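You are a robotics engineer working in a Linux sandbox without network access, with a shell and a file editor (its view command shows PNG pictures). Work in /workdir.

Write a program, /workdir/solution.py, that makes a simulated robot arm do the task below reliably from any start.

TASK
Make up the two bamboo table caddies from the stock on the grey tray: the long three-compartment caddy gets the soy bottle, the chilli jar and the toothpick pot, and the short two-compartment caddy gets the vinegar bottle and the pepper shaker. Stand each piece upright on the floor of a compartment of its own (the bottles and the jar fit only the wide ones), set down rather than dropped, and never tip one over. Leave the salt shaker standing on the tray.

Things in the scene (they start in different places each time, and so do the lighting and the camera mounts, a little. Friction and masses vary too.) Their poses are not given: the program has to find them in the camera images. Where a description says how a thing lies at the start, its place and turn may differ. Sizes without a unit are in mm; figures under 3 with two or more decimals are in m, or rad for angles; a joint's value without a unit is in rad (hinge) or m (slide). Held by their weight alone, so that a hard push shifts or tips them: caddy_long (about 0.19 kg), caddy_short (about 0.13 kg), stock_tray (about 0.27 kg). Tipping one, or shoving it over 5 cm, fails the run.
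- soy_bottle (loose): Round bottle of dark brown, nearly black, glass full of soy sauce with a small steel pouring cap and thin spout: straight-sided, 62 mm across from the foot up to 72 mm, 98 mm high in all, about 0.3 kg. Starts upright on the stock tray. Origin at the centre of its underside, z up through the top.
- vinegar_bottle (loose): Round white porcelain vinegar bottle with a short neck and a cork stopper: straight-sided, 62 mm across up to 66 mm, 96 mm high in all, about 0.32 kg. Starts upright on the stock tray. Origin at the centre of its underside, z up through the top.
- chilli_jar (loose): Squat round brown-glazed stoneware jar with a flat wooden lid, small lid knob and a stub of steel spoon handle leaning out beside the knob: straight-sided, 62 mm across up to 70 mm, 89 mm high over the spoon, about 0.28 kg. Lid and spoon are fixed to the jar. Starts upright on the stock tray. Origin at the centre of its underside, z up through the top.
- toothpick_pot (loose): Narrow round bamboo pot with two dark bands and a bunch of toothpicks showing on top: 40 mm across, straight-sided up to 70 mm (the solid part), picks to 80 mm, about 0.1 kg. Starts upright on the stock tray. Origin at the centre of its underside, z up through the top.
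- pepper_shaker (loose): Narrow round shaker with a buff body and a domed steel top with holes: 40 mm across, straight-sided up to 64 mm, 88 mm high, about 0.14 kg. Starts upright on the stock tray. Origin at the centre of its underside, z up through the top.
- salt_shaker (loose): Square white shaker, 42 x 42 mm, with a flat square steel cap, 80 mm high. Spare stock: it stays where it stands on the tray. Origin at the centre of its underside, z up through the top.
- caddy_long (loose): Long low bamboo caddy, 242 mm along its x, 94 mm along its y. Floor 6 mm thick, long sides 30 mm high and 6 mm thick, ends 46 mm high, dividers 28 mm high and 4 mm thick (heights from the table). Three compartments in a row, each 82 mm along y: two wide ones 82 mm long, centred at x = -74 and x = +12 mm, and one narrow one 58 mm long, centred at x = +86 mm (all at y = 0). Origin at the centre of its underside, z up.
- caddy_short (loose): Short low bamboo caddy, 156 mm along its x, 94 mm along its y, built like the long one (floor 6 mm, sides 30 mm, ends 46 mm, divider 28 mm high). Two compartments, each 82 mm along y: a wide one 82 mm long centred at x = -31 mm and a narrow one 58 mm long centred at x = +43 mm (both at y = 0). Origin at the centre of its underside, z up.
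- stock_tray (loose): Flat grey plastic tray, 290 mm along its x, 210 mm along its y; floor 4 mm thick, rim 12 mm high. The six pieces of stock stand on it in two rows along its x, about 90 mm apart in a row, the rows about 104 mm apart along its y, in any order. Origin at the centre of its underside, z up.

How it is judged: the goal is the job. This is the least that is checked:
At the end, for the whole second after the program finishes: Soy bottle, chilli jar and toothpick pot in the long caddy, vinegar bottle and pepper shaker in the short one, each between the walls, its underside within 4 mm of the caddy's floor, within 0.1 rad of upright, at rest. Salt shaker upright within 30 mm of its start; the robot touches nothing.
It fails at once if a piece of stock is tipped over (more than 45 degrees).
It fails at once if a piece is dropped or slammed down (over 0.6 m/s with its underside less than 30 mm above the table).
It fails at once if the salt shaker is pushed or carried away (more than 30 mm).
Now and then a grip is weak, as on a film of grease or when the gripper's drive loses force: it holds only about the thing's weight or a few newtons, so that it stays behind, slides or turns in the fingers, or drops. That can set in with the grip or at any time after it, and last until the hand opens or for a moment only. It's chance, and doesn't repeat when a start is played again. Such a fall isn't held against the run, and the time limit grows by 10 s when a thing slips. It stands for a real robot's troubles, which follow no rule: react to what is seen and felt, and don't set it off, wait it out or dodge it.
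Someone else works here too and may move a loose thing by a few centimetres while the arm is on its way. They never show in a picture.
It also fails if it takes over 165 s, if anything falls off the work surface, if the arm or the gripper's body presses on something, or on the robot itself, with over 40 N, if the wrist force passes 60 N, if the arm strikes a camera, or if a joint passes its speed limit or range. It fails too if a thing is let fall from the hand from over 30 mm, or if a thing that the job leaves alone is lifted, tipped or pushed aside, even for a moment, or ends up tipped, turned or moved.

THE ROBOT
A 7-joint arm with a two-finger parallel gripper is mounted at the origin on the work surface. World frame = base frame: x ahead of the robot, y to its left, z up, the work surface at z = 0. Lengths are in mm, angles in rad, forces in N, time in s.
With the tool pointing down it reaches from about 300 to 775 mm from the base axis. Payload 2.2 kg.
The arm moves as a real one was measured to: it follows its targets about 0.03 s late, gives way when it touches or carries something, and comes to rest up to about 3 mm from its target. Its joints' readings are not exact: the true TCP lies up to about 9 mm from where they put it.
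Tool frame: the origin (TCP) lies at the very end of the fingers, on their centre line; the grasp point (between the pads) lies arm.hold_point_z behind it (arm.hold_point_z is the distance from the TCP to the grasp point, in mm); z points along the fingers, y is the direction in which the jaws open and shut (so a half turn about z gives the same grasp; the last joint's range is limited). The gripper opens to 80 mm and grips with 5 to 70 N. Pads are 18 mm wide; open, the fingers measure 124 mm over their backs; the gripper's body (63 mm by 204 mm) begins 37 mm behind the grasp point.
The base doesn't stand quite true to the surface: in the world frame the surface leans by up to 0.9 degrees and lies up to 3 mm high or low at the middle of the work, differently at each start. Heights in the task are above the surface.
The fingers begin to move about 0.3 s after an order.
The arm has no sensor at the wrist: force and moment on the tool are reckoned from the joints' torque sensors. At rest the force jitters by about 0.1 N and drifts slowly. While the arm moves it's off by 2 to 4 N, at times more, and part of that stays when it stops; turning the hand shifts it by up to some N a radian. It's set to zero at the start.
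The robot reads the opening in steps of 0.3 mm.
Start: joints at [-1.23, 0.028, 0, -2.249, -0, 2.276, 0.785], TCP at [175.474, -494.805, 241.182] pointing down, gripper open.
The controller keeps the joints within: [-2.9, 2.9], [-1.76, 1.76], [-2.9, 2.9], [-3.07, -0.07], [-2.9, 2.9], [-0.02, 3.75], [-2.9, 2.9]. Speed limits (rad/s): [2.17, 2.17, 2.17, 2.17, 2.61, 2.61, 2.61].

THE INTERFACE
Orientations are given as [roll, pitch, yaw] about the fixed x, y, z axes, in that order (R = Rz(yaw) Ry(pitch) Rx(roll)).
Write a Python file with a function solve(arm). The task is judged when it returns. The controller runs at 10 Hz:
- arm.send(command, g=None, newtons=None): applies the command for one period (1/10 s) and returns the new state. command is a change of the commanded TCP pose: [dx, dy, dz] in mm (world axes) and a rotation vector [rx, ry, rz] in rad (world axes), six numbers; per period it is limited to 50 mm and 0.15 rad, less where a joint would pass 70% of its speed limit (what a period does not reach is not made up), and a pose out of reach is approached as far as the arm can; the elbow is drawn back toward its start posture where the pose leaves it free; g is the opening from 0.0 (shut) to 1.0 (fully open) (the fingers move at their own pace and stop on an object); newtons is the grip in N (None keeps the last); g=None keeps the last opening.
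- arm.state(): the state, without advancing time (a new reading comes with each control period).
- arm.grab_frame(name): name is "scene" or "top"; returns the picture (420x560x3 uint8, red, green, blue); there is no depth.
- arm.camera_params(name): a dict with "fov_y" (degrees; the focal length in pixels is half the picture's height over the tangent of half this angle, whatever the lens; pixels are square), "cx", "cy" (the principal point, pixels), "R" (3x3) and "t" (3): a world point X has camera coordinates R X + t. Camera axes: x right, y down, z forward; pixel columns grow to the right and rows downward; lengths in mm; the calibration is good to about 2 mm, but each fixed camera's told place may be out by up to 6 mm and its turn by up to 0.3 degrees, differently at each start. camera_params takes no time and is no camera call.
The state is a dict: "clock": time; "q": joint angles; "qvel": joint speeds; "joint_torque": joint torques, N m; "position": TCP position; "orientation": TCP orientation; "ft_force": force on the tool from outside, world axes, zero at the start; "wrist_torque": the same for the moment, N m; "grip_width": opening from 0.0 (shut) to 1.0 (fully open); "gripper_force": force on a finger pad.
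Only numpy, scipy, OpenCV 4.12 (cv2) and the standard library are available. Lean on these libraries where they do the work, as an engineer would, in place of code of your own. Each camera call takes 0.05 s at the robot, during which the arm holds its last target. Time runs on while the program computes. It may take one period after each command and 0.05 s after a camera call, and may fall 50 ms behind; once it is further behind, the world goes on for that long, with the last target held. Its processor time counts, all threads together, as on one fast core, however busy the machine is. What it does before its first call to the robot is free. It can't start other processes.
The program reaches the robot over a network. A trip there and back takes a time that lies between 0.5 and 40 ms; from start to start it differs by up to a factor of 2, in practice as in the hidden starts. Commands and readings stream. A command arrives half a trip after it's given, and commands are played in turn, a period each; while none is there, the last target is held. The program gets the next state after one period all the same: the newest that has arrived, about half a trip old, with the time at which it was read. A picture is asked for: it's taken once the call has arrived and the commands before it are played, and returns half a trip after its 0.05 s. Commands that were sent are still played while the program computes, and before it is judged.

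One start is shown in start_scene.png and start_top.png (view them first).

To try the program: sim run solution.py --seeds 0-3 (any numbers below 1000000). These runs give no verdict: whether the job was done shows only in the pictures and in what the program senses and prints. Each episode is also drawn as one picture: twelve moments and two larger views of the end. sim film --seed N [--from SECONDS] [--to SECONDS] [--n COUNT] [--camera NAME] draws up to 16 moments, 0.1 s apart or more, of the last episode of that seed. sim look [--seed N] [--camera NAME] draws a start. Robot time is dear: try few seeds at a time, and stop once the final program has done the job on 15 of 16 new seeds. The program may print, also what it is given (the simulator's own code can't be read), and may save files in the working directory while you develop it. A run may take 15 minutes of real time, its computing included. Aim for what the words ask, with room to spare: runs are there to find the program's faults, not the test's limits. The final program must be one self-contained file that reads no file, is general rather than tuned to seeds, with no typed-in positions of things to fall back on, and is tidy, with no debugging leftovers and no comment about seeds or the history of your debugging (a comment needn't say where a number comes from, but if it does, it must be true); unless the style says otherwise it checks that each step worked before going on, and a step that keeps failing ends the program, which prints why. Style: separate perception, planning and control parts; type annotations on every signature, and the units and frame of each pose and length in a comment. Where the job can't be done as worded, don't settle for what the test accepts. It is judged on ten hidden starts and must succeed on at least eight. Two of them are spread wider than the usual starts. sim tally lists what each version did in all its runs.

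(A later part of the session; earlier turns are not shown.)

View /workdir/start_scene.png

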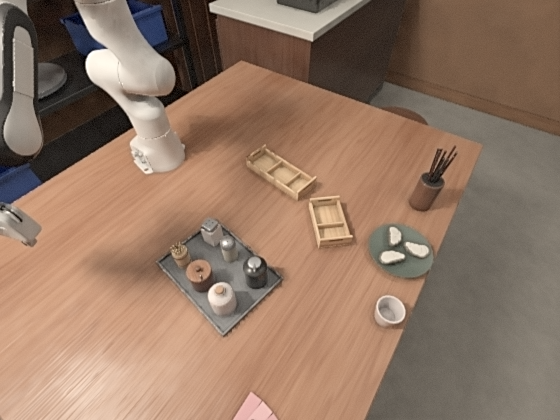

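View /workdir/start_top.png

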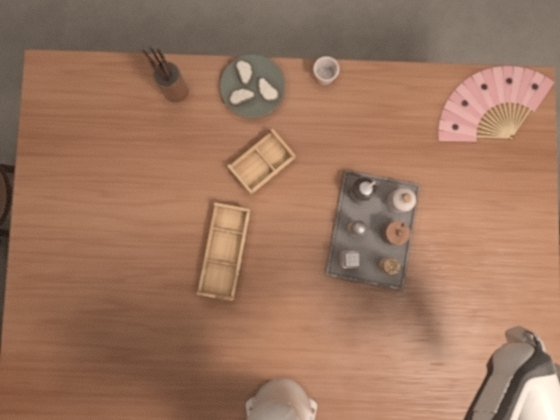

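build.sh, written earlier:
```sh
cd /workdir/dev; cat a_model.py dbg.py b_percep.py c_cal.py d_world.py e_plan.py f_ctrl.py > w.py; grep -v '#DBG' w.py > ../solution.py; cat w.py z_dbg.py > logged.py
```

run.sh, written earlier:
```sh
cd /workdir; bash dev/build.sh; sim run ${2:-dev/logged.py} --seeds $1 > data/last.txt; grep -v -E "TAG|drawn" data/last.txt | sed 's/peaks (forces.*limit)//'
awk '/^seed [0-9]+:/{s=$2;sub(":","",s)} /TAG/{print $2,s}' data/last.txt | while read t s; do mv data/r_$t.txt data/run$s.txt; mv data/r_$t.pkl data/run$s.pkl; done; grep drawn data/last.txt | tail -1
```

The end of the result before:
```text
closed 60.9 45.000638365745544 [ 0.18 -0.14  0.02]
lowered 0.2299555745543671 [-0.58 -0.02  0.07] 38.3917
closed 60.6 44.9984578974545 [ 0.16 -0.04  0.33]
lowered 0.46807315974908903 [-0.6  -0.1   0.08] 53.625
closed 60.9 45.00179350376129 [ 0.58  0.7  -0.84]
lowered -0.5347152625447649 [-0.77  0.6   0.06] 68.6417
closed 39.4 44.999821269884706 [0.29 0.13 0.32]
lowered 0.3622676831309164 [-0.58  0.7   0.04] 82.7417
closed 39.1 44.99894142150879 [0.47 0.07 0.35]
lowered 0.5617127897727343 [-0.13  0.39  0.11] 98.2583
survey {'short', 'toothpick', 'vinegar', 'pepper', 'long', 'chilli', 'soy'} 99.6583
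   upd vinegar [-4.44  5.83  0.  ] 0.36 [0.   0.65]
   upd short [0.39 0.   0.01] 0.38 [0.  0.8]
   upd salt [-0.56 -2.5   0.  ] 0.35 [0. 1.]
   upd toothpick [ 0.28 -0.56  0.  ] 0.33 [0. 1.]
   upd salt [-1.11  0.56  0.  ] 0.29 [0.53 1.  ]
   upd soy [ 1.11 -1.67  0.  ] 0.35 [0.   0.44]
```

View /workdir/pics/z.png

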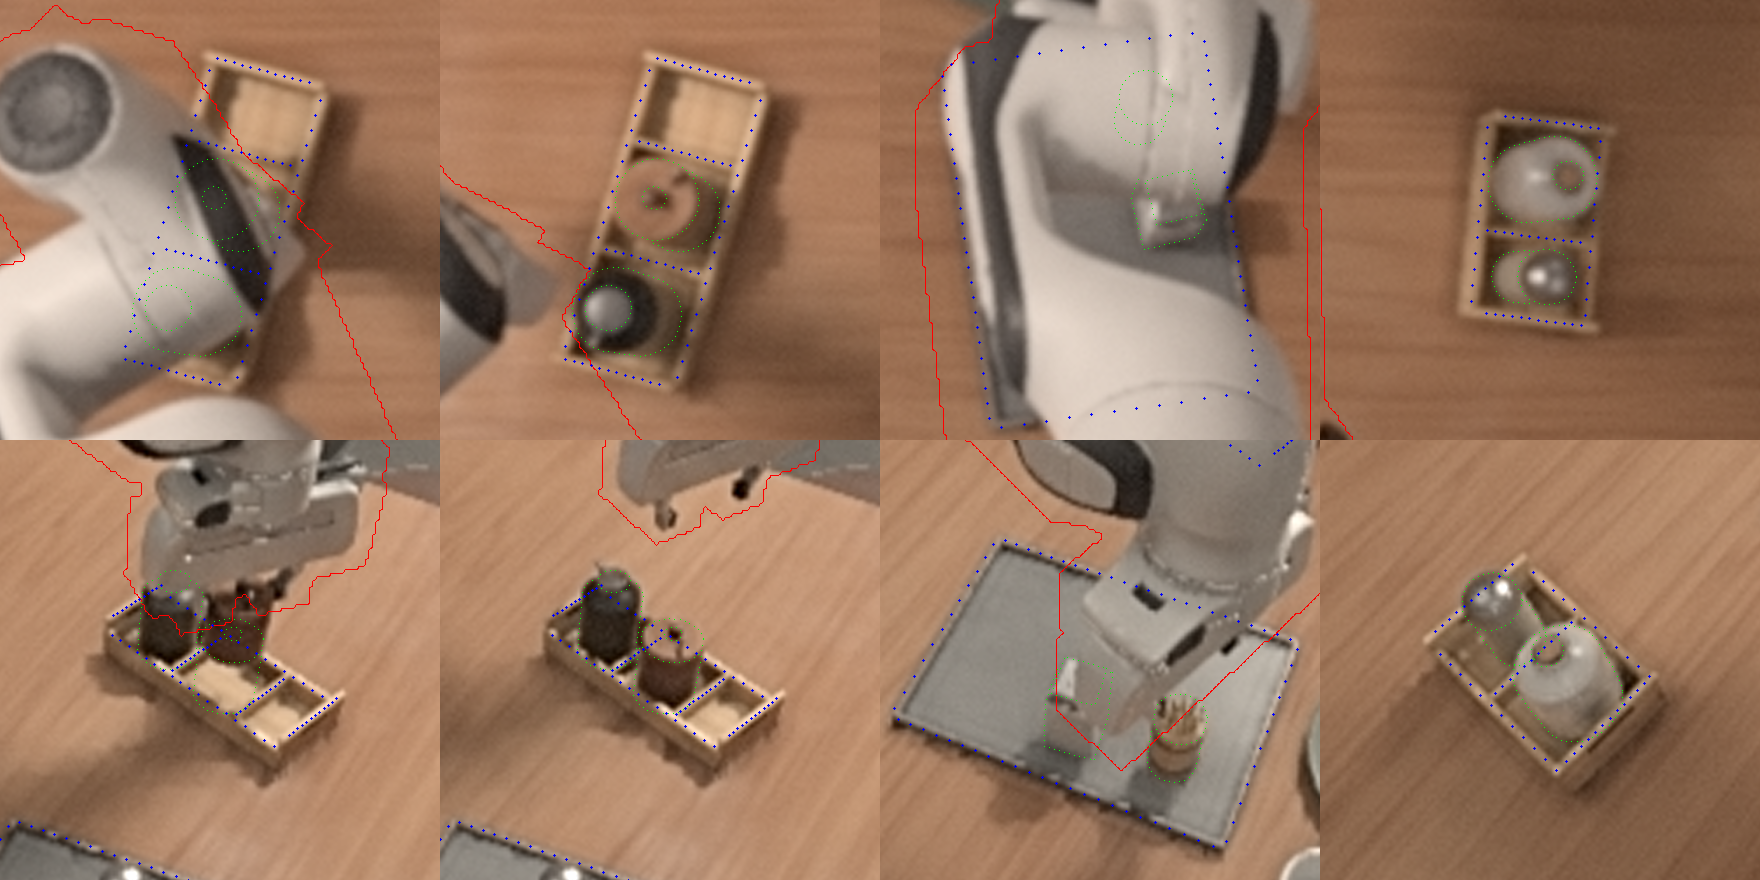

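```bash
cd /workdir; PYTHONPATH=dev python3 - <<'E'
from ed import sub
sub('dev/b_percep.py',
('''    """Px and unit normals along the outlines of parts; later parts hide earlier ones."""
''','''    """Px and unit normals along the outlines of parts; later parts hide earlier ones."""
    in_caddy = parts[0][:, 2].min() > BOXES["tray"].floor
    lowest = DIVIDER_HEIGHT if in_caddy else -1.0  # mm; a caddy's walls hide the foot
'''),
('''        corners = cv2.convexHull(camera.project(part).astype(np.float32))[:, 0]
''','''        hull = part[cv2.convexHull(camera.project(part).astype(np.float32), returnPoints=False)[:, 0]]
        corners = camera.project(hull)
'''),
('''        side = np.searchsorted''','''        stations = stations[np.interp(stations, ends - sizes, hull[:, 2], period=ends[-1]) > lowest]
        side = np.searchsorted'''),
("block(30, (-106, 106), (-125, -43)), block(42, (-90, 90), (-170, -110)),","block(22, (-105, 105), (-125, -44)), block(33, (-70, 70), (-125, -75)),\n              block(42, (-90, 90), (-170, -110)),"))
sub('dev/d_world.py',
("ENOUGH_SHOWN = 0.3  # least share of a thing, summed over the cameras, by which it can be checked\nMOVED = 8.0","""# The least share of a thing, summed over the cameras, by which it is checked: when the hand is
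# about to use it, and otherwise.
GLIMPSED, WELL_SHOWN = 0.3, 0.8
MOVED = 10.0"""),
('''names: Iterable[str] | None = None) -> set[str]:
        """Check things (all by default) against new views; returns those that moved or are missing."""''','''wanted: str | None = None) -> set[str]:
        """Check what shows, above all the wanted thing, against new views; returns what has moved."""'''),
("for name in names or [*self.boxes, *self.pieces]:","for name in [*self.boxes, *self.pieces]:"),
("< ENOUGH_SHOWN:","< (GLIMPSED if name == wanted else WELL_SHOWN):"),
('''            moved = length(pose[:2] - poses[name][:2]) + 80 * abs(pose[2] - poses[name][2]) > MOVED
            if moved or score < needed:
                changed.add(name)
                self.unsure.add(name)
            if score < needed:
                continue
            if moved:
                poses[name] = pose
''','''            if score < needed:
                self.unsure.add(name)
                continue
            if length((pose - poses[name]) * (1, 1, 100)) > MOVED:
                poses[name] = pose
                changed.add(name)
                self.unsure.add(name)
'''),
("far[1] > near[1] + 0.04","far[1] > near[1] + (0.1 if name in BOXES else 0.04)"),
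("self.update(views, [name])","self.update(views, name)"))
sub('dev/f_ctrl.py',
('''grasp: Grasp) -> None:
        """Check that a piece is still where it was seen, and close the fingers on it."""''','''grasp: Grasp) -> None:
        """Check that a piece is still in place, from further off on each try, and grip it."""'''),
("        lookout = plan_lookout(world, [name], self.calibration, waypoints_around(over, (50, 100, 160)), 0.35)\n",
"        candidates = waypoints_around(over, (50, 100, 160))\n        lookout = plan_lookout(world, [name], self.calibration, candidates, 0.42 * self.tries[name])\n"),
('''        changed = world.update(self.look())
        if any(length(world.pieces[other][:2] - over[:2]) < 150 for other in changed & set(PIECES)):
            raise StepFailed("the stock has been moved")''','''        if world.update(self.look(), name) & set(PIECES) or name in world.unsure:
            raise StepFailed("the stock is not where it was")'''),
('''            contents = [other for other, pose in world.pieces.items()
                        if box_distance(caddy, world.boxes[caddy], pose[:2]) < 0]
''',''),
("world.update(self.look(name), [caddy, *contents])","world.update(self.look(name), caddy)"),
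("            else:\n                return place","            else:\n                if caddy not in world.unsure:\n                    return place"),
("        world, tries = self.world, dict.fromkeys(ORDERS, 0)","        world, tries = self.world, self.tries"),
("        self.world = self.calibrate()\n","        self.world = self.calibrate()\n        self.tries = dict.fromkeys(ORDERS, 0)\n"))
E
time bash dev/run.sh 15-18
```

```text
seed 15: ran (103.12 s, 3.67 s of it while the program computed)
  : {'wrist_N': 9.43, 'joint_speed': 0.48}
  printed:
    [101.5] Both caddies are made up.
    [101.5] soy(1.7,-1.0) chi(0.5,-1.3) too(-1.9,-1.7) vin(1.2,-0.8) pep(-2.5,0.7)
seed 16: ran (98.77 s, 2.93 s of it while the program computed)
  : {'wrist_N': 11.59, 'joint_speed': 0.47}; upsets: ['caddy_long was moved 20 mm at 7.6 s']
  printed:
    [97.1] Both caddies are made up.
    [97.1] soy(0.3,-1.6) chi(1.4,-1.8) too(-2.6,-0.0) vin(-0.5,1.1) pep(-0.1,0.3)
seed 17: ran (103.25 s, 4.43 s of it while the program computed)
  : {'wrist_N': 10.32, 'joint_speed': 0.51}
  printed:
    [101.4] Stopped: cannot find these standing upright: toothpick.
    [101.4] soy(-1.5,1.9) chi(0.0,-0.2) too(0.4,1.1) vin(-0.4,1.8) pep(0.0,0.5)
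seed 18: ran (110.14 s, 4.39 s of it while the program computed)
  : {'wrist_N': 9.82, 'joint_speed': 0.57}; upsets: ['caddy_long was moved 35 mm at 15.9 s']
  printed:
    [108.5] Both caddies are made up.
    [108.5] soy(0.1,-4.3) chi(-1.5,-2.6) too(-2.8,-4.9) vin(-1.9,0.8) pep(-3.4,0.4)
4 run
seed 18 drawn, picture: /workdir/pics/film_32_18.png

real	1m24.947s
user	0m0.066s
sys	0m0.007s
```

```bash
cd /workdir; grep -E "toothpick|survey" data/run17.txt | tail -12; grep -hE "closed|lowered|misfits" data/run18.txt; grep -c survey data/run1[5-8].txt; grep -h upd data/run1[5-8].txt | grep -E "\] 0\.([0-2][0-9]?|3[0-4]?) \["; python3 dev/show.py 17 long@97 long@101 short@101; cp pics/z.png pics/z0.png; python3 dev/show.py 18 long@103 long@109 short@109
```

View /workdir/pics/z0.png

View /workdir/pics/z.png

```text
   upd toothpick [-0.28  0.83  0.  ] 0.4 [0. 1.]
carry toothpick 579 gap 22.7 115.0
survey {'pepper', 'soy', 'long', 'toothpick', 'short', 'chilli', 'vinegar'} 98.6083
   upd toothpick [-1.11 -1.94  0.  ] 0.26 [1. 1.]
search toothpick [625.12 279.04   0.  ] 0.2588549332522772
survey {'toothpick'} 99.7083
   upd toothpick [-1.11 -1.67  0.  ] 0.25 [1. 1.]
search toothpick [625.12 279.32   0.  ] 0.2543288208433689
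survey {'toothpick'} 100.5333
   upd toothpick [-1.11 -1.67  0.  ] 0.25 [1. 1.]
search toothpick [625.12 279.32   0.  ] 0.2473111653901426
PRINT Stopped: cannot find these standing upright: toothpick.
misfits [ 0.03 -0.1  -1.34 -1.    0.14 -0.68  0.58  0.09 -0.83 -0.38  0.64 -0.03  1.06  0.69 -0.24  0.04 -0.19  0.3   0.1  -0.23 -0.27  0.66 -0.15] 
misfits [ 0.16 -0.28 -1.35 -1.27  0.13 -0.33  0.55  0.84 -1.13 -1.2  -0.55  0.17  0.39  0.24 -0.18 -0.31 -0.33 -0.23 -0.12  0.68  0.69 -0.09  0.9   0.85 -0.18 -0.32 -0.11  0.13  0.3  -0.58 -0.1   0.43 -0.2
misfits [ 0.22 -0.07 -1.49 -1.33 -0.12 -0.05  0.46  1.01 -1.18 -1.27 -0.77 -0.31  0.64  0.07 -0.6  -0.49 -0.22 -0.29  0.08  0.48  0.33  0.2   0.03 -0.11  0.48  0.03 -0.33  0.31  0.65 -0.35  0.87  0.85 -0.19
closed 60.9 44.99951720237732 [ 0.19 -0.52 -0.7 ]
lowered -0.3274262179960701 [-0.53 -0.61  0.12] 43.0417
closed 60.6 45.00034419586882 [ 0.86 -0.34 -0.72]
lowered -0.4361480505972608 [-0.4  -0.26  0.04] 56.9
closed 39.4 44.99979155134497 [ 0.19 -0.07 -0.48]
lowered -0.26156040613118847 [-0.65 -0.15  0.06] 70.1417
closed 60.9 44.99995172023773 [0.17 0.17 0.29]
lowered 0.6380159321935608 [-0.68 -0.43  0.1 ] 87.575
closed 39.1 45.00001072883606 [ 0.84 -0.69 -0.77]
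lowered -0.6401701735584808 [-2.34 -1.78  0.15] 105.2417
data/run15.txt:1
data/run16.txt:1
data/run17.txt:3
data/run18.txt:1
   upd short [-1.17 -1.17  0.03] 0.33 [0.03 0.51]
   upd pepper [-1.11  3.06  0.  ] 0.34 [1. 1.]
   upd salt [-0.56  0.83  0.  ] 0.34 [0.   0.88]
   upd pepper [-0.28 -0.28  0.  ] 0.31 [1. 0.]
   upd salt [ 0.   -0.83  0.  ] 0.32 [0. 1.]
   upd long [0.   0.39 0.  ] 0.31 [0.64 0.9 ]
   upd long [-1.94  1.56 -0.02] 0.3 [0.19 0.74]
   upd chilli [-0.83  0.    0.  ] 0.34 [0.87 0.  ]
   upd toothpick [-1.11 -1.94  0.  ] 0.26 [1. 1.]
   upd toothpick [-1.11 -1.67  0.  ] 0.25 [1. 1.]
   upd toothpick [-1.11 -1.67  0.  ] 0.25 [1. 1.]
   upd short [-0.78 -0.78  0.01] 0.26 [0.   0.84]
   upd long [-0.78  0.78  0.  ] 0.33 [0.15 0.56]
   upd short [-0.39  0.    0.  ] 0.33 [1.   0.71]
   upd long [ 0.39 -0.39  0.01] 0.31 [0.38 0.65]
   upd short [ 0.   -0.39 -0.01] 0.32 [1.   0.71]
   upd toothpick [-1.11 -2.5   0.  ] 0.34 [1. 1.]
```

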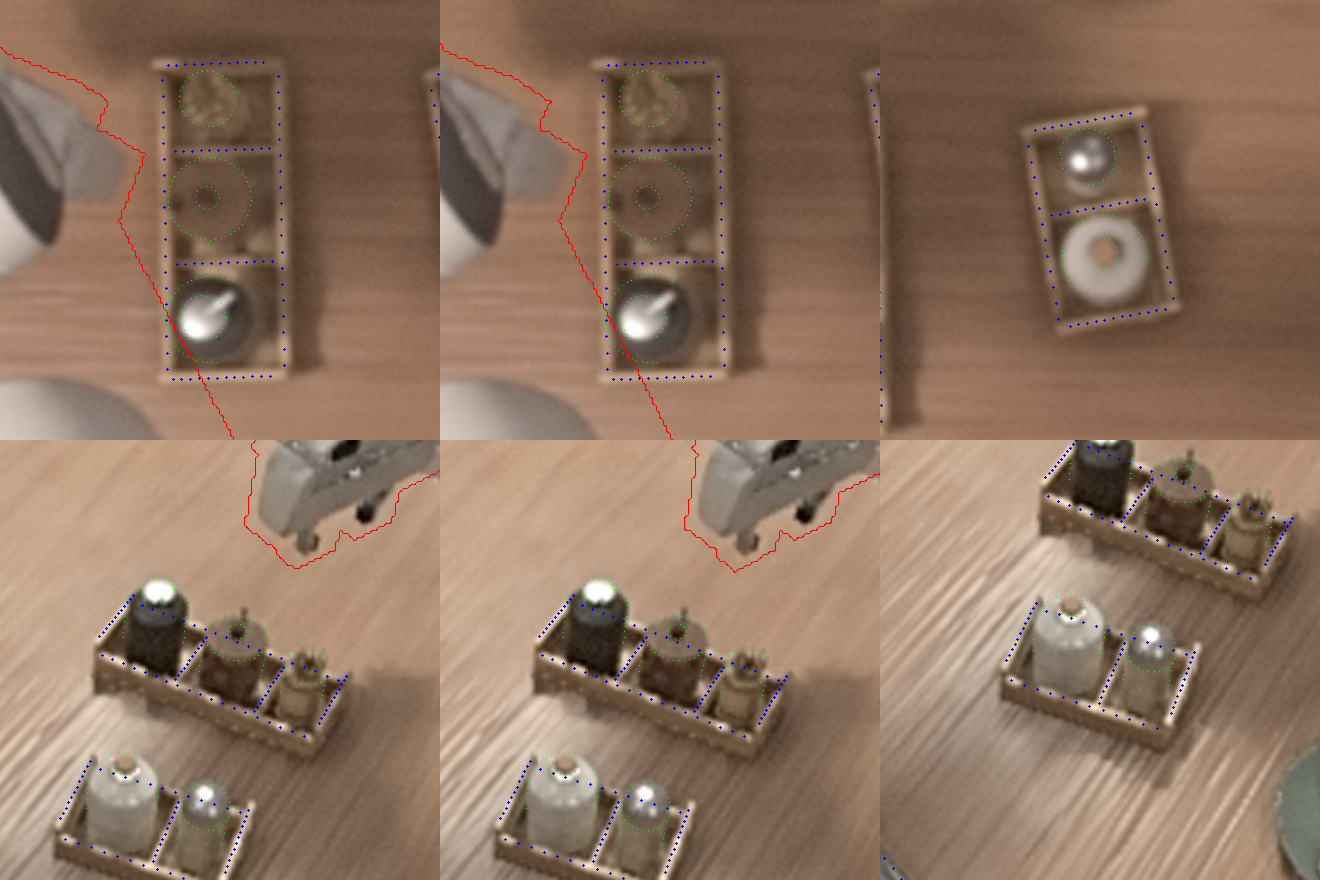

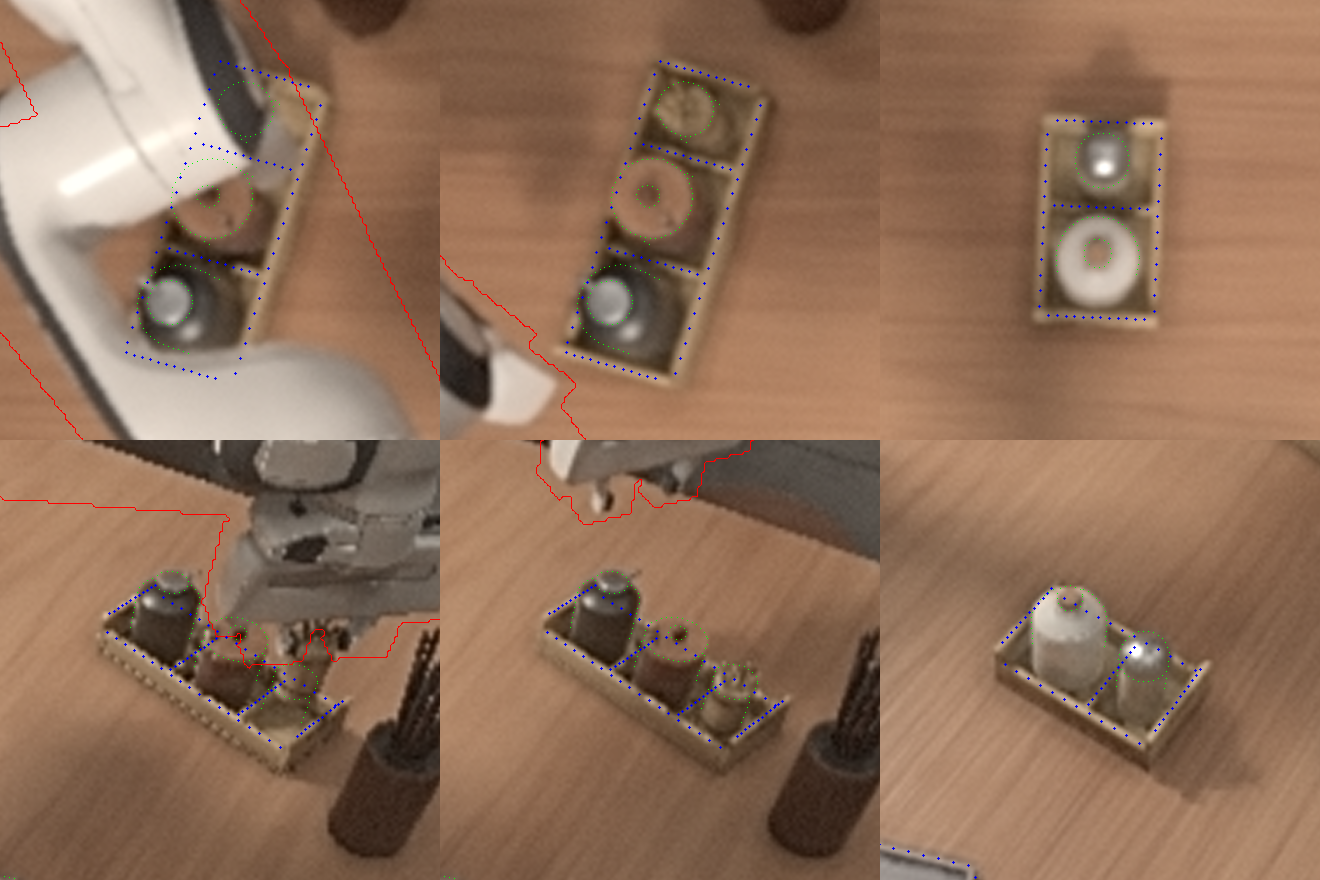

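```bash
cd /workdir; cat > dev/t7.py <<'E'
from t1 import *
np.set_printoptions(precision=1,suppress=True,linewidth=200)
for s in sys.argv[1:]:
    d=pickle.load(open(f'data/run{s}.pkl','rb'));c=Calibration([Camera(*k) for k in d['told']]);c._adopt(d['errors']);L=d['log'];print(s,len(d['marks']),sum(m[2]==7 for m in d['marks']))
    g=np.array([x[0]['gripper_force'] for x in L])>30
    ts=np.array([x[0]['clock'] for x in d['shots']])
    st,ps,_,q=d['shots'][8];V0=[View(p,k,c.frames(q)) for p,k in zip(ps,c.cameras)]
    for i in np.flatnonzero(g[:-1]&~g[1:]):
        p=L[i][2];n=min(ORDERS,key=lambda n:length(d['pieces'][n][:2]-p[:2]))
        st,ps,_,q=d['shots'][np.flatnonzero(ts<L[i][0]['clock'])[-1]];fr=c.frames(q);px=find_cap(View(ps[0],c.cameras[0],fr),fr);m=apply(fr[5],cap_rim()).mean(0)
        print('  ',n,p[:2].round(),'hand-target',p[:2]-L[i][1][:2],'seen-hand',d['pieces'][n][:2]-p[:2],'cap',None if px is None else (c.cameras[0].on_level(px,m[2])-m)[:2],'empty %.2f %.2f'%tuple(fit_piece(n,V0,[v.clear for v in V0],d['pieces'][n],6,r,{})[1] for r in(2.5,60)))
E
python3 dev/t7.py 2 3 15 16 17 18
```

```text
2 12 3
   soy [461. 350.] hand-target [-0.2 -0.2] seen-hand [1.9 0.1] cap [0.4 0.2] empty -0.32 -0.19
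   vinegar [ 474. -355.] hand-target [-0.6  0.5] seen-hand [0.2 2.5] cap [0.4 0.6] empty -0.07 0.02
   chilli [544. 327.] hand-target [-0.2 -0.3] seen-hand [-0.4 -3.2] cap [0.2 0.2] empty -0.17 0.02
   pepper [ 401. -347.] hand-target [0.  0.6] seen-hand [-0.1  2.6] cap [0.4 0.6] empty -0.14 -0.12
3 14 5
   soy [ 421. -311.] hand-target [-0.4 -0.1] seen-hand [1.4 0.1] cap [ 0.2 -0.4] empty -0.14 -0.14
   vinegar [506. -76.] hand-target [-0.4 -0.1] seen-hand [1.  0.2] cap [0.2 0.4] empty -0.04 0.10
   chilli [ 503. -285.] hand-target [-0.5  0.6] seen-hand [ 1.9 -0.1] cap [ 0.2 -0.4] empty -0.11 0.00
   pepper [ 442. -113.] hand-target [-0.5  0.5] seen-hand [-0.3  2.4] cap [0.4 0.4] empty -0.18 -0.10
   toothpick [ 575. -265.] hand-target [-0.1  0.2] seen-hand [-0.1  1.2] cap [0.2 0.6] empty 0.17 0.27
15 14 6
   vinegar [630. 147.] hand-target [-1.3  0. ] seen-hand [ 0.2 -0.9] cap [ 0.4 -0.6] empty 0.04 0.10
   soy [490. 385.] hand-target [-0.3 -0.3] seen-hand [ 1.2 -1.1] cap [ 0.8 -0.2] empty -0.19 -0.15
   chilli [572. 359.] hand-target [-0.5 -0.4] seen-hand [ 0.2 -0.6] cap [ 1.1 -0.4] empty -0.09 0.08
   pepper [638.  74.] hand-target [-1.2  0.3] seen-hand [1.3 2.3] cap [ 0.2 -0.6] empty -0.04 -0.01
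   toothpick [642. 337.] hand-target [-1.  -0.6] seen-hand [-1.4 -0.4] cap [ 0.9 -0.6] empty 0.07 0.28
16 13 4
   soy [403.  -6.] hand-target [ 0.  -0.1] seen-hand [ 0.8 -1. ] cap [-0. -0.] empty -0.20 -0.19
   vinegar [ 560. -421.] hand-target [-0.8  0.3] seen-hand [-0.1 -0.6] cap [-0.6 -0.7] empty 0.03 0.04
   chilli [489.  -2.] hand-target [-0.2  0.4] seen-hand [ 2.  -1.7] cap [-0.2  0.4] empty -0.18 0.01
   pepper [ 551. -347.] hand-target [-0.3  0.3] seen-hand [ 0.1 -0.4] cap [0.  0.4] empty -0.22 -0.11
   chilli [493. 226.] hand-target [-4.4  8.6] seen-hand [  -1.9 -229.2] cap [-0.2 -0.2] empty -0.18 0.01
   toothpick [563.   0.] hand-target [-0.6  0. ] seen-hand [-1.6  0.6] cap [-0.2  0.4] empty 0.12 0.17
17 12 5
   soy [466. 272.] hand-target [-0.2 -0.2] seen-hand [-1.4  0.8] cap [ 0.2 -0.2] empty -0.13 -0.10
   vinegar [ 577. -365.] hand-target [ 0.3 -0.1] seen-hand [-21.4 424.3] cap [ 0.4 -0. ] empty 0.04 0.02
   vinegar [556.  59.] hand-target [-0.7  0. ] seen-hand [-0.   0.7] cap [ 0. -0.] empty 0.04 0.02
   vinegar [ 605. -236.] hand-target [ -0.5 -11.3] seen-hand [-49.9 295.3] cap [0.4 0.2] empty 0.04 0.02
   chilli [553. 277.] hand-target [-0.3 -0.2] seen-hand [-0.5 -0.8] cap [ 0.2 -0.6] empty -0.11 0.02
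   pepper [629.  73.] hand-target [-0.3  0. ] seen-hand [0.2 0.1] cap [-0.2 -0.8] empty -0.14 -0.02
   toothpick [626. 281.] hand-target [-0.4 -0.1] seen-hand [0.4 0.2] cap [ 0.4 -0.8] empty 0.07 0.23
18 14 6
   soy [559. 425.] hand-target [-0.4 -0.5] seen-hand [ 0.6 -3.7] cap [ 0.6 -0.2] empty -0.23 -0.14
   vinegar [547.   3.] hand-target [-0.1 -0.2] seen-hand [-1.4  0.3] cap [-0.6 -0.8] empty -0.03 -0.03
   pepper [621.   1.] hand-target [-0.5 -0.1] seen-hand [-2.8  0.6] cap [-0.6 -0.8] empty -0.18 -0.10
   chilli [643. 404.] hand-target [-0.5 -0.2] seen-hand [-0.9 -2.3] cap [ 0.9 -0.8] empty -0.14 0.01
   toothpick [712. 383.] hand-target [-3.  -1.5] seen-hand [-1.  -2.5] cap [ 0.  -0.8] empty 0.10 0.13
```

```bash
cd /workdir; cat > dev/t8.py <<'E'
import pickle,sys,numpy as np
np.set_printoptions(precision=1,suppress=True,linewidth=200)
for s in sys.argv[1:]:
    L=pickle.load(open(f'data/run{s}.pkl','rb'))['log'];g=np.array([x[0]['gripper_force'] for x in L])>30
    for i in np.flatnonzero(g[:-1]&~g[1:]):
        if L[i][2][2]>66:
            print(s)
            for st,t,p in L[i-1:i+9]: print('  %.1f'%st['clock'],p,'%.1f %.1f'%(st['grip_width']*80,st['gripper_force']),st['ft_force'])
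E
python3 dev/t8.py 16 17
```

```text
16
  88.9 [486.4 239.7 115.3] 39.1 45.0 [-0.5  0.1 -0.9]
  89.0 [493.1 225.6 115.2] 39.1 45.0 [ 0.6  0.5 -0.4]
  89.1 [500.1 210.3 115.2] 39.4 15.5 [ 1.2  0.3 -0.4]
  89.2 [507.  195.7 115.8] 39.4 15.0 [ 0.9 -0.1 -1.4]
  89.3 [514.  181.6 116. ] 39.4 15.0 [ 0.3  0.4 -1.4]
  89.4 [520.7 167.1 115.4] 39.4 15.0 [ 1.3  1.  -1.7]
  89.5 [526.2 151.8 115.2] 39.4 15.0 [ 0.3  0.1 -1. ]
  89.6 [529.7 136.1 114.6] 39.4 15.0 [ 1.5  0.3 -1.4]
  89.7 [531.  120.2 114.2] 39.4 15.0 [ 0.8  0.8 -1.8]
  89.8 [534.8 105.6 115. ] 39.4 15.0 [ 1.6 -1.2 -1. ]
17
  60.6 [ 603.6 -254.7  111.1] 60.9 45.0 [-1.2 -2.9 -2.4]
  60.7 [ 605.3 -235.7  112.2] 60.9 45.0 [-0.8 -1.5 -1.5]
  60.8 [ 607.5 -216.8  113.3] 61.2 25.7 [ 0.3  0.5 -1.9]
  60.9 [ 607.2 -201.3  112.6] 60.9 45.0 [-0.6 -0.5 -1.2]
  61.0 [ 605.7 -186.   111.9] 60.9 45.0 [-0.  -0.9 -1.2]
  61.1 [ 601.9 -169.4  112.3] 60.9 45.0 [ 0.3  0.  -1.7]
  61.2 [ 594.8 -153.7  112.8] 60.9 45.0 [-1.2  0.2 -1.4]
  61.3 [ 586.7 -139.3  112.9] 60.9 45.0 [-1.5 -0.3 -1.9]
  61.4 [ 579.  -124.8  112.7] 60.9 45.0 [ 0.1  0.  -1.1]
  61.5 [ 571.4 -109.7  112.6] 60.9 45.0 [-1.  -1.3 -2.1]
```

```bash
cd /workdir; python3 - <<'E'
import pickle,numpy as np
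np.set_printoptions(linewidth=220)
for s in(2,3,15,16,17,18):
    L=pickle.load(open(f'data/run{s}.pkl','rb'))['log'];g=np.array([x[0]['gripper_force'] for x in L]);t=np.array([x[0]['clock'] for x in L])
    k=(g>1)&(abs(g-45)>3);print(s,[(round(a,1),round(b)) for a,b in zip(t[k].tolist(),g[k].tolist())])
E
cat data/last.txt | grep -i upset; sim tally | tail -20
```

```text
2 [(5.4, 3), (5.5, 2), (12.9, 3), (13.0, 2), (21.7, 6), (21.8, 3)]
3 [(5.1, 5), (5.2, 2), (12.8, 2), (12.9, 4), (13.0, 3), (19.9, 5), (20.0, 4)]
15 [(5.3, 4), (5.4, 4), (12.7, 8), (12.8, 3), (20.6, 3), (20.7, 3)]
16 [(4.4, 3), (4.5, 3), (11.8, 4), (11.9, 3), (19.6, 6), (19.7, 2), (89.1, 15), (89.2, 15), (89.3, 15), (89.4, 15), (89.5, 15), (89.6, 15), (89.7, 15), (89.8, 15), (89.9, 15), (90.0, 15), (90.3, 15), (90.4, 15), (90.5, 15), (90.6, 15), (90.7, 15), (90.8, 15), (90.9, 15), (91.0, 15), (91.1, 15), (91.2, 15), (91.3, 15), (91.4, 15), (91.7, 15), (91.8, 15), (91.9, 15), (92.0, 15), (92.1, 15), (92.2, 15), (92.3, 15), (92.4, 15), (92.5, 15), (92.6, 15), (92.7, 15), (92.8, 15), (92.9, 15), (93.0, 15), (93.1, 15), (93.2, 15), (93.3, 15), (93.4, 15), (93.5, 15), (93.6, 15), (93.7, 15), (93.8, 15), (93.9, 15), (94.0, 15)]
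17 [(5.0, 5), (5.1, 3), (13.0, 1), (13.1, 4), (13.2, 3), (19.9, 3), (20.0, 3), (44.0, 23), (44.1, 21), (60.8, 26)]
18 [(5.1, 4), (5.2, 4), (12.8, 7), (12.9, 2), (21.4, 3), (21.5, 3)]
  peaks (forces smoothed over 0.04 s; joint_speed as a share of its limit): {'wrist_N': 11.59, 'joint_speed': 0.47}; upsets: ['caddy_long was moved 20 mm at 7.6 s']
  peaks (forces smoothed over 0.04 s; joint_speed as a share of its limit): {'wrist_N': 9.82, 'joint_speed': 0.57}; upsets: ['caddy_long was moved 35 mm at 15.9 s']
version 1, dev/capture.py: 20 runs, on seeds 0-19; peak wrist force 0 N, highest fall 0 mm, largest shift of a thing to be left alone 0 mm
version 2, dev/probe.py: 1 runs, on seeds 4; peak wrist force 16 N, highest fall 0 mm, largest shift of a thing to be left alone 0 mm
version 3, dev/calonly.py: 5 runs, on seeds 0-4; peak wrist force 14 N, highest fall 0 mm, largest shift of a thing to be left alone 0 mm
version 4, dev/logged.py: 2 runs, on seeds 2-3; peak wrist force 13 N, highest fall 0 mm, largest shift of a thing to be left alone 0 mm
version 5, dev/logged.py: 4 runs, on seeds 15-18; peak wrist force 12 N, highest fall 0 mm, largest shift of a thing to be left alone 0 mm
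The program as it stands hasn't run.
```

```bash
cd /workdir; PYTHONPATH=dev python3 - <<'E'
from ed import sub
sub('dev/b_percep.py',("PIECE_SEEN = 0.27","PIECE_SEEN = 0.2"))
sub('dev/d_world.py',
('''        return any(np.abs(to_local(pose, self.pieces[name][:2])).max() < 24 for pose in self.compartments(name))
''','''        size = WIDE_SIZE if is_wide(name) else NARROW_SIZE
        return any(rectangle_distance(to_local(pose, self.pieces[name][:2]), size) < 5 - PIECES[name].radius
                   for pose in self.compartments(name))
'''),
("if 2 * PIECES[name].radius > NARROW_SIZE[0] else","if is_wide(name) else"),
("class World:",'''def is_wide(name: str) -> bool:
    """Whether a piece needs a wide compartment."""
    return 2 * PIECES[name].radius > NARROW_SIZE[0]


class World:'''),
('''                poses[name] = pose
                changed.add(name)
                self.unsure.add(name)
''','''                changed |= self._shift(name, pose)
'''),
("    def _refit(",'''    def _shift(self, name: str, pose: Array) -> set[str]:
        """Move a thing to a new pose, along with what stands on it; returns all that moved."""
        moved = {name}
        if name in BOXES:
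            old, self.boxes[name] = self.boxes[name], pose
            for piece, at in self.pieces.items():
                if box_distance(name, old, at[:2]) < 0:
                    place = pose[:2] + turn(pose[2]) @ to_local(old, at[:2])
                    self.pieces[piece] = np.append(place, at[2] + pose[2] - old[2])
                    moved.add(piece)
        else:
            self.pieces[name] = pose
        self.unsure |= moved
        return moved

    def _refit('''))
sub('dev/e_plan.py',
('''one with room about it, tall ones first."""
    grasps = {name: plan_hand(world, name, world.pieces[name][:2], scene, present_yaw)
              for name in ORDERS if not world.is_placed(name)}
''','''strays first, then tall ones with room about them."""
    waiting = [name for name in ORDERS if not world.is_placed(name)]
    strays = [name for name in waiting if box_distance("tray", world.boxes["tray"], world.pieces[name][:2]) > 0]
    grasps = {name: plan_hand(world, name, world.pieces[name][:2], scene, present_yaw)
              for name in strays or waiting}
'''))
sub('dev/f_ctrl.py',("GRIP_FORCE = 45.0","GRIP_FORCE = 62.0"),("radius) < 3.0","radius) < 4.0"),
('''        def blocked() -> bool:
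''','''        def steer_and_feel() -> bool:
            self.trim[:2] += 0.2 * (self.target[:2] - self.position[:2])
'''),("speed, blocked)","speed, steer_and_feel)"),
("        for share in (1.3, 1.7, 1.7):","        for attempt, share in enumerate((1.3, 1.7, 1.7)):"),
("            self.travel(plan_lookout(world, world.unsure, self.calibration, candidates, share))","""            candidates = candidates[1:] if attempt else candidates  # a new place casts other shadows
            self.travel(plan_lookout(world, world.unsure, self.calibration, candidates, share))"""))
E
bash dev/build.sh; cat > dev/inj.py <<'E'

# fault injection: loosen the fingers for a moment at a chosen point of a grip
class Faulty:
    def __init__(s,arm): s.a=arm;s.n=0;s.t=None;s.left=0;s.g=1;s.done=True
    def __getattr__(s,k): return getattr(s.a,k)
    def send(s,c,g=None,N=None):
        if g is not None: s.g=g
        st=s.a.state();z=LOG[-1][2][2] if LOG else 0
        if st['gripper_force']>50 and s.t is None and s.g==0 and z<66: s.t=0;s.n+=1;s.w=st['grip_width'];s.done=False;s.up=False;s.p=st['position']
        if s.g>0: s.t=None
        if s.t is not None and not s.done:
            s.t+=1;k=PLAN.get(s.n);s.up|=z>110;d=np.linalg.norm((st['position']-s.p)[:2])
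            if (k=='stay' and z>62 and c[2]>1) or (k in('drop','slide') and d>190) or (k=='late' and s.up and z<104):
                s.left=1 if k=='slide' else 6;s.done=True;s.spoof=s.left+4;print("inject",k)
        if s.left>0: g=s.w+(2.2 if PLAN.get(s.n)=='slide' else 3.)/80;s.left-=1;s.re=True
        elif getattr(s,'re',0): g=s.g;s.re=False
        return s.a.send(c,g,N)
PLAN={1:'stay',3:'drop',5:'late',6:'slide',7:'drop'}
_s2=solve
def solve(arm): _s2(Faulty(arm))
E
cat dev/logged.py dev/inj.py > dev/faulty.py; bash dev/run.sh 20-21 dev/faulty.py; grep -hE "aside|lowered|closed|search|PRINT" data/run2[01].txt
```

```text
seed 20: ran (1.71 s, 0.23 s of it while the program computed)
  : {'wrist_N': 0.05, 'joint_speed': 0.0}
  printed:
    [0.0] Stopped: cannot find the short box.
seed 21: ran (97.71 s, 4.24 s of it while the program computed)
  : {'wrist_N': 14.09, 'joint_speed': 0.52}
  printed:
    [29.0] inject stay
    [32.3] Moving the soy: it slipped; looking again.
    [55.3] inject drop
    [58.6] Moving the vinegar: it slipped; looking again.
    [67.1] Moving the vinegar: the fingers did not close on its body; looking again.
    [75.9] Moving the vinegar: the fingers did not close on its body; looking again.
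    [85.3] Moving the vinegar: the fingers did not close on its body; looking again.
    [94.1] Moving the vinegar: the fingers did not close on its body; looking again.
    [95.9] Stopped: the vinegar is not in its compartment after 5 tries.
    [95.9] soy(0.4,1.6) chi(21.5,-389.3) too(-238.0,-485.9) vin(37.1,420.7) pep(78.6,526.9)
2 run
seed 21 drawn, picture: /workdir/pics/film_34_21.png
PRINT Stopped: cannot find the short box.
closed 60.6 61.99953326024115 [ 0.87 -0.77 -0.81]
PRINT inject stay
aside 0.6062111801242236 [ 366.93 -210.64  115.37] 30.8
PRINT Moving the soy: it slipped; looking again.
search soy [ 333.67 -292.17    0.  ] 0.6062336736421502
closed 60.6 62.0011833216995 [ 0.99 -0.69 -0.62]
lowered -1.0939896147514787 [0.67 0.1  0.07] 46.6167
closed 60.6 62.000427916646004 [ 1.   -1.06 -0.56]
PRINT inject drop
aside 0.6062111801242236 [ 526.31 -135.38  114.96] 57.0667
PRINT Moving the vinegar: it slipped; looking again.
closed 0.6 6.9026611489243805 [ 3.63 -0.74  6.18]
PRINT Moving the vinegar: the fingers did not close on its body; looking again.
closed 0.6 7.082203282043338 [ 3.48 -0.86  6.14]
PRINT Moving the vinegar: the fingers did not close on its body; looking again.
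closed 0.6 6.582944146357477 [ 3.37 -0.79  6.21]
PRINT Moving the vinegar: the fingers did not close on its body; looking again.
closed 0.6 6.999671759549528 [ 3.51 -0.89  6.21]
PRINT Moving the vinegar: the fingers did not close on its body; looking again.
PRINT Stopped: the vinegar is not in its compartment after 5 tries.
PRINT soy(0.4,1.6) chi(21.5,-389.3) too(-238.0,-485.9) vin(37.1,420.7) pep(78.6,526.9)
```

```bash
cd /workdir; cat data/run20.txt; grep -E "vinegar" data/run21.txt | tail -22 | head -9; sim film --seed 21 --from 55.4 --to 57.2 --n 12; python3 - <<'E'
import pickle,numpy as np,cv2,sys
sys.path.insert(0,'dev')
from t1 import *
np.set_printoptions(precision=1,suppress=True,linewidth=200)
d=pickle.load(open('data/run20.pkl','rb'));st,ps,_,q=d['shots'][0];v=View(ps[0],Camera(*d['told'][0]),link_frames(q))
y=np.repeat(np.clip(100+1500*(v.colour[...,2:]-np.median(v.colour[...,2])),0,255),3,2).astype(np.uint8)
cv2.imwrite('pics/z0.png',np.hstack(ps+[y])[...,::-1])
L=pickle.load(open('data/run21.pkl','rb'))['log']
for st,t,p in L:
    if 28.8<st['clock']<30.6 or 55.2<st['clock']<56.8: print('  %.1f'%st['clock'],p,'%.1f %.1f'%(st['grip_width']*80,st['gripper_force']),st['ft_force'])
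E
python3 dev/show.py 21 hand@62 tray@62
```

View /workdir/pics/z0.png

View /workdir/pics/z.png

```text
tray [ 445.94 -349.94    2.97] [0.36, 0.2, 0.06]
long [388.44 377.22   0.23] [0.4, 0.36, 0.2, 0.15, 0.01, -0.02]
short [ 762.72 -584.11    4.66] [-0.01, -0.01, -0.0, 0.0, -0.0, 0.0]
PRINT Stopped: cannot find the short box.
   upd vinegar [ -3.61 -31.67   0.  ] 0.37 [0.76 1.  ]
pick vinegar Grasp(waypoint=array([ 522.7 , -166.91,   55.  ,   -0.63]), opening=80.0, merit=np.float64(21.92551196308888)) lookout [-80.9   58.78   0.     0.07] 59.6667
   upd vinegar [0.28 0.56 0.  ] 0.41 [0.26 1.  ]
PRINT Moving the vinegar: the fingers did not close on its body; looking again.
survey {'vinegar'} 67.0583
   upd vinegar [15.   16.94  0.  ] 0.41 [0.77 1.  ]
pick vinegar Grasp(waypoint=array([ 537.7 , -149.97,   55.  ,   -0.59]), opening=80.0, merit=np.float64(21.8019226268798)) lookout [-100.      0.      0.     -0.06] 68.8583
   upd vinegar [1.11 0.   0.  ] 0.46 [0.34 1.  ]
PRINT Moving the vinegar: the fingers did not close on its body; looking again.
picture: /workdir/pics/part_0_21.png
  28.9 [ 331.3 -285.2   61.3] 60.6 62.0 [-0.7  0.2 -4.1]
  29.0 [ 331.5 -285.5   64.5] 60.6 62.0 [-0.1 -0.  -5.9]
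  29.1 [ 332.3 -285.8   74.7] 60.6 62.0 [ 0.2 -0.6 -4.6]
  29.2 [ 332.2 -285.6   86.2] 60.6 62.0 [-1.  -0.7 -3.2]
  29.3 [ 331.5 -285.5   94.5] 60.6 62.0 [-0.5 -0.2 -3.5]
  29.4 [ 331.7 -285.6  102.3] 62.7 0.0 [ 0.3 -0.2 -1.6]
  29.5 [ 332.3 -285.7  112.1] 63.3 0.0 [ 0.8  0.4 -0.1]
  29.6 [ 331.9 -284.9  117.1] 63.7 0.0 [ 0.2 -0.3  0.7]
  29.7 [ 332.6 -278.7  115.2] 63.7 0.0 [-0.3 -0.5 -1. ]
  29.8 [ 337.5 -266.6  113.6] 63.7 0.0 [-0.1 -0.9 -0.6]
  29.9 [ 345.3 -249.9  114.5] 63.7 0.0 [-1.5  0.8  0.1]
  30.0 [ 353.2 -233.7  115.3] 60.9 0.0 [-0.5  2.   0.6]
  30.1 [ 360.8 -220.2  115.2] 52.1 0.0 [-1.1  1.2 -0.7]
  30.2 [ 368.5 -208.   115.7] 42.1 0.0 [0.2 3.6 0.4]
  30.3 [ 369.  -207.2  115.7] 32.4 0.0 [-0.   2.5 -0.4]
  30.4 [ 366.5 -211.3  115.4] 22.4 0.0 [-1.2  1.4 -0.3]
  30.5 [ 366.5 -211.3  115.4] 12.4 0.0 [-0.5  1.9  0.1]
  55.3 [ 610.6 -312.9  112.7] 60.6 62.0 [ 2.3  0.1 -2.4]
  55.4 [ 608.7 -296.6  112.3] 60.6 62.0 [ 3.3  0.3 -3.2]
  55.5 [ 601.5 -281.2  112.9] 60.6 62.0 [ 1.6  0.2 -2.7]
  55.6 [ 593.2 -266.4  113.5] 60.6 62.0 [ 0.7  0.4 -1.9]
  55.7 [ 585.9 -251.2  113.5] 62.4 0.0 [0.3 0.9 0.4]
  55.8 [ 579.1 -236.   114.7] 63.3 0.0 [1.4 1.5 0.1]
  55.9 [ 571.2 -220.8  115.1] 63.7 0.0 [1.  0.7 0.5]
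  56.0 [ 563.5 -205.8  114.5] 63.7 0.0 [ 1.   0.4 -1.7]
  56.1 [ 556.  -190.7  114.3] 63.7 0.0 [ 0.7  0.6 -0.8]
  56.2 [ 548.4 -175.5  114.5] 63.7 0.0 [ 0.4  0.3 -0.4]
  56.3 [ 540.8 -160.4  114.6] 60.9 0.0 [1.2 0.6 0.2]
  56.4 [ 533.2 -145.3  114.5] 52.1 0.0 [0.2 0.1 0. ]
  56.5 [ 526.5 -131.9  114.7] 42.1 0.0 [-2.2  2.9 -0.7]
  56.6 [ 525.9 -131.2  115.5] 32.4 0.0 [-0.5  1.5 -0.8]
  56.7 [ 526.2 -136.   115.5] 22.4 0.0 [-0.   0.4 -0.7]
  56.8 [ 526.2 -135.9  115. ] 12.4 0.0 [-0.3  1.  -0.9]
```

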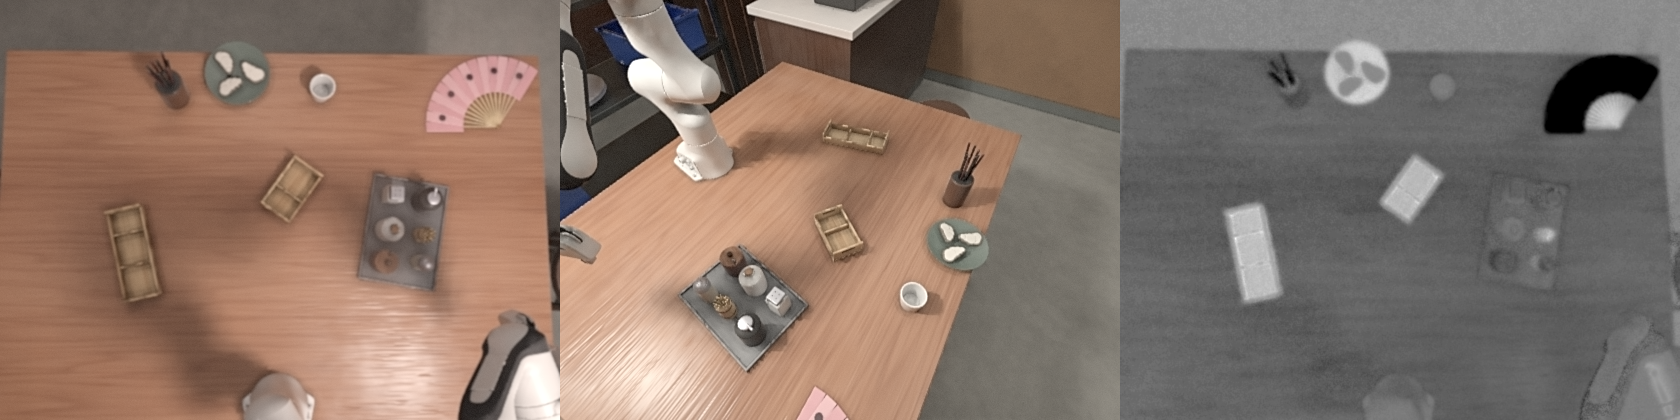

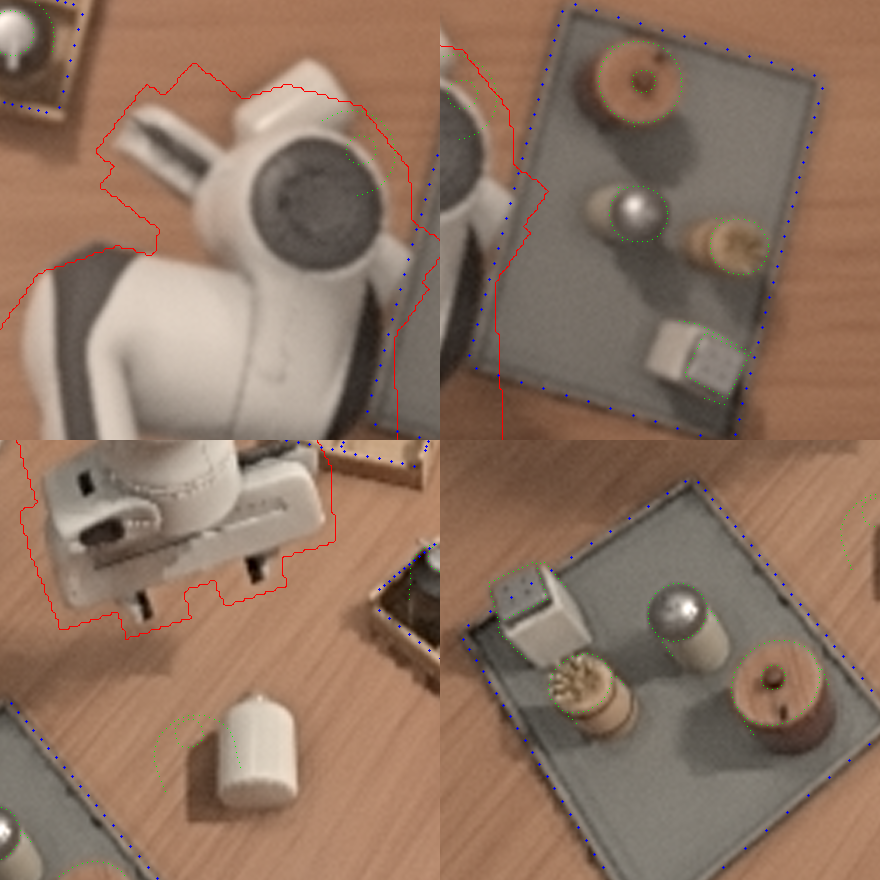

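View /workdir/pics/part_0_21.png

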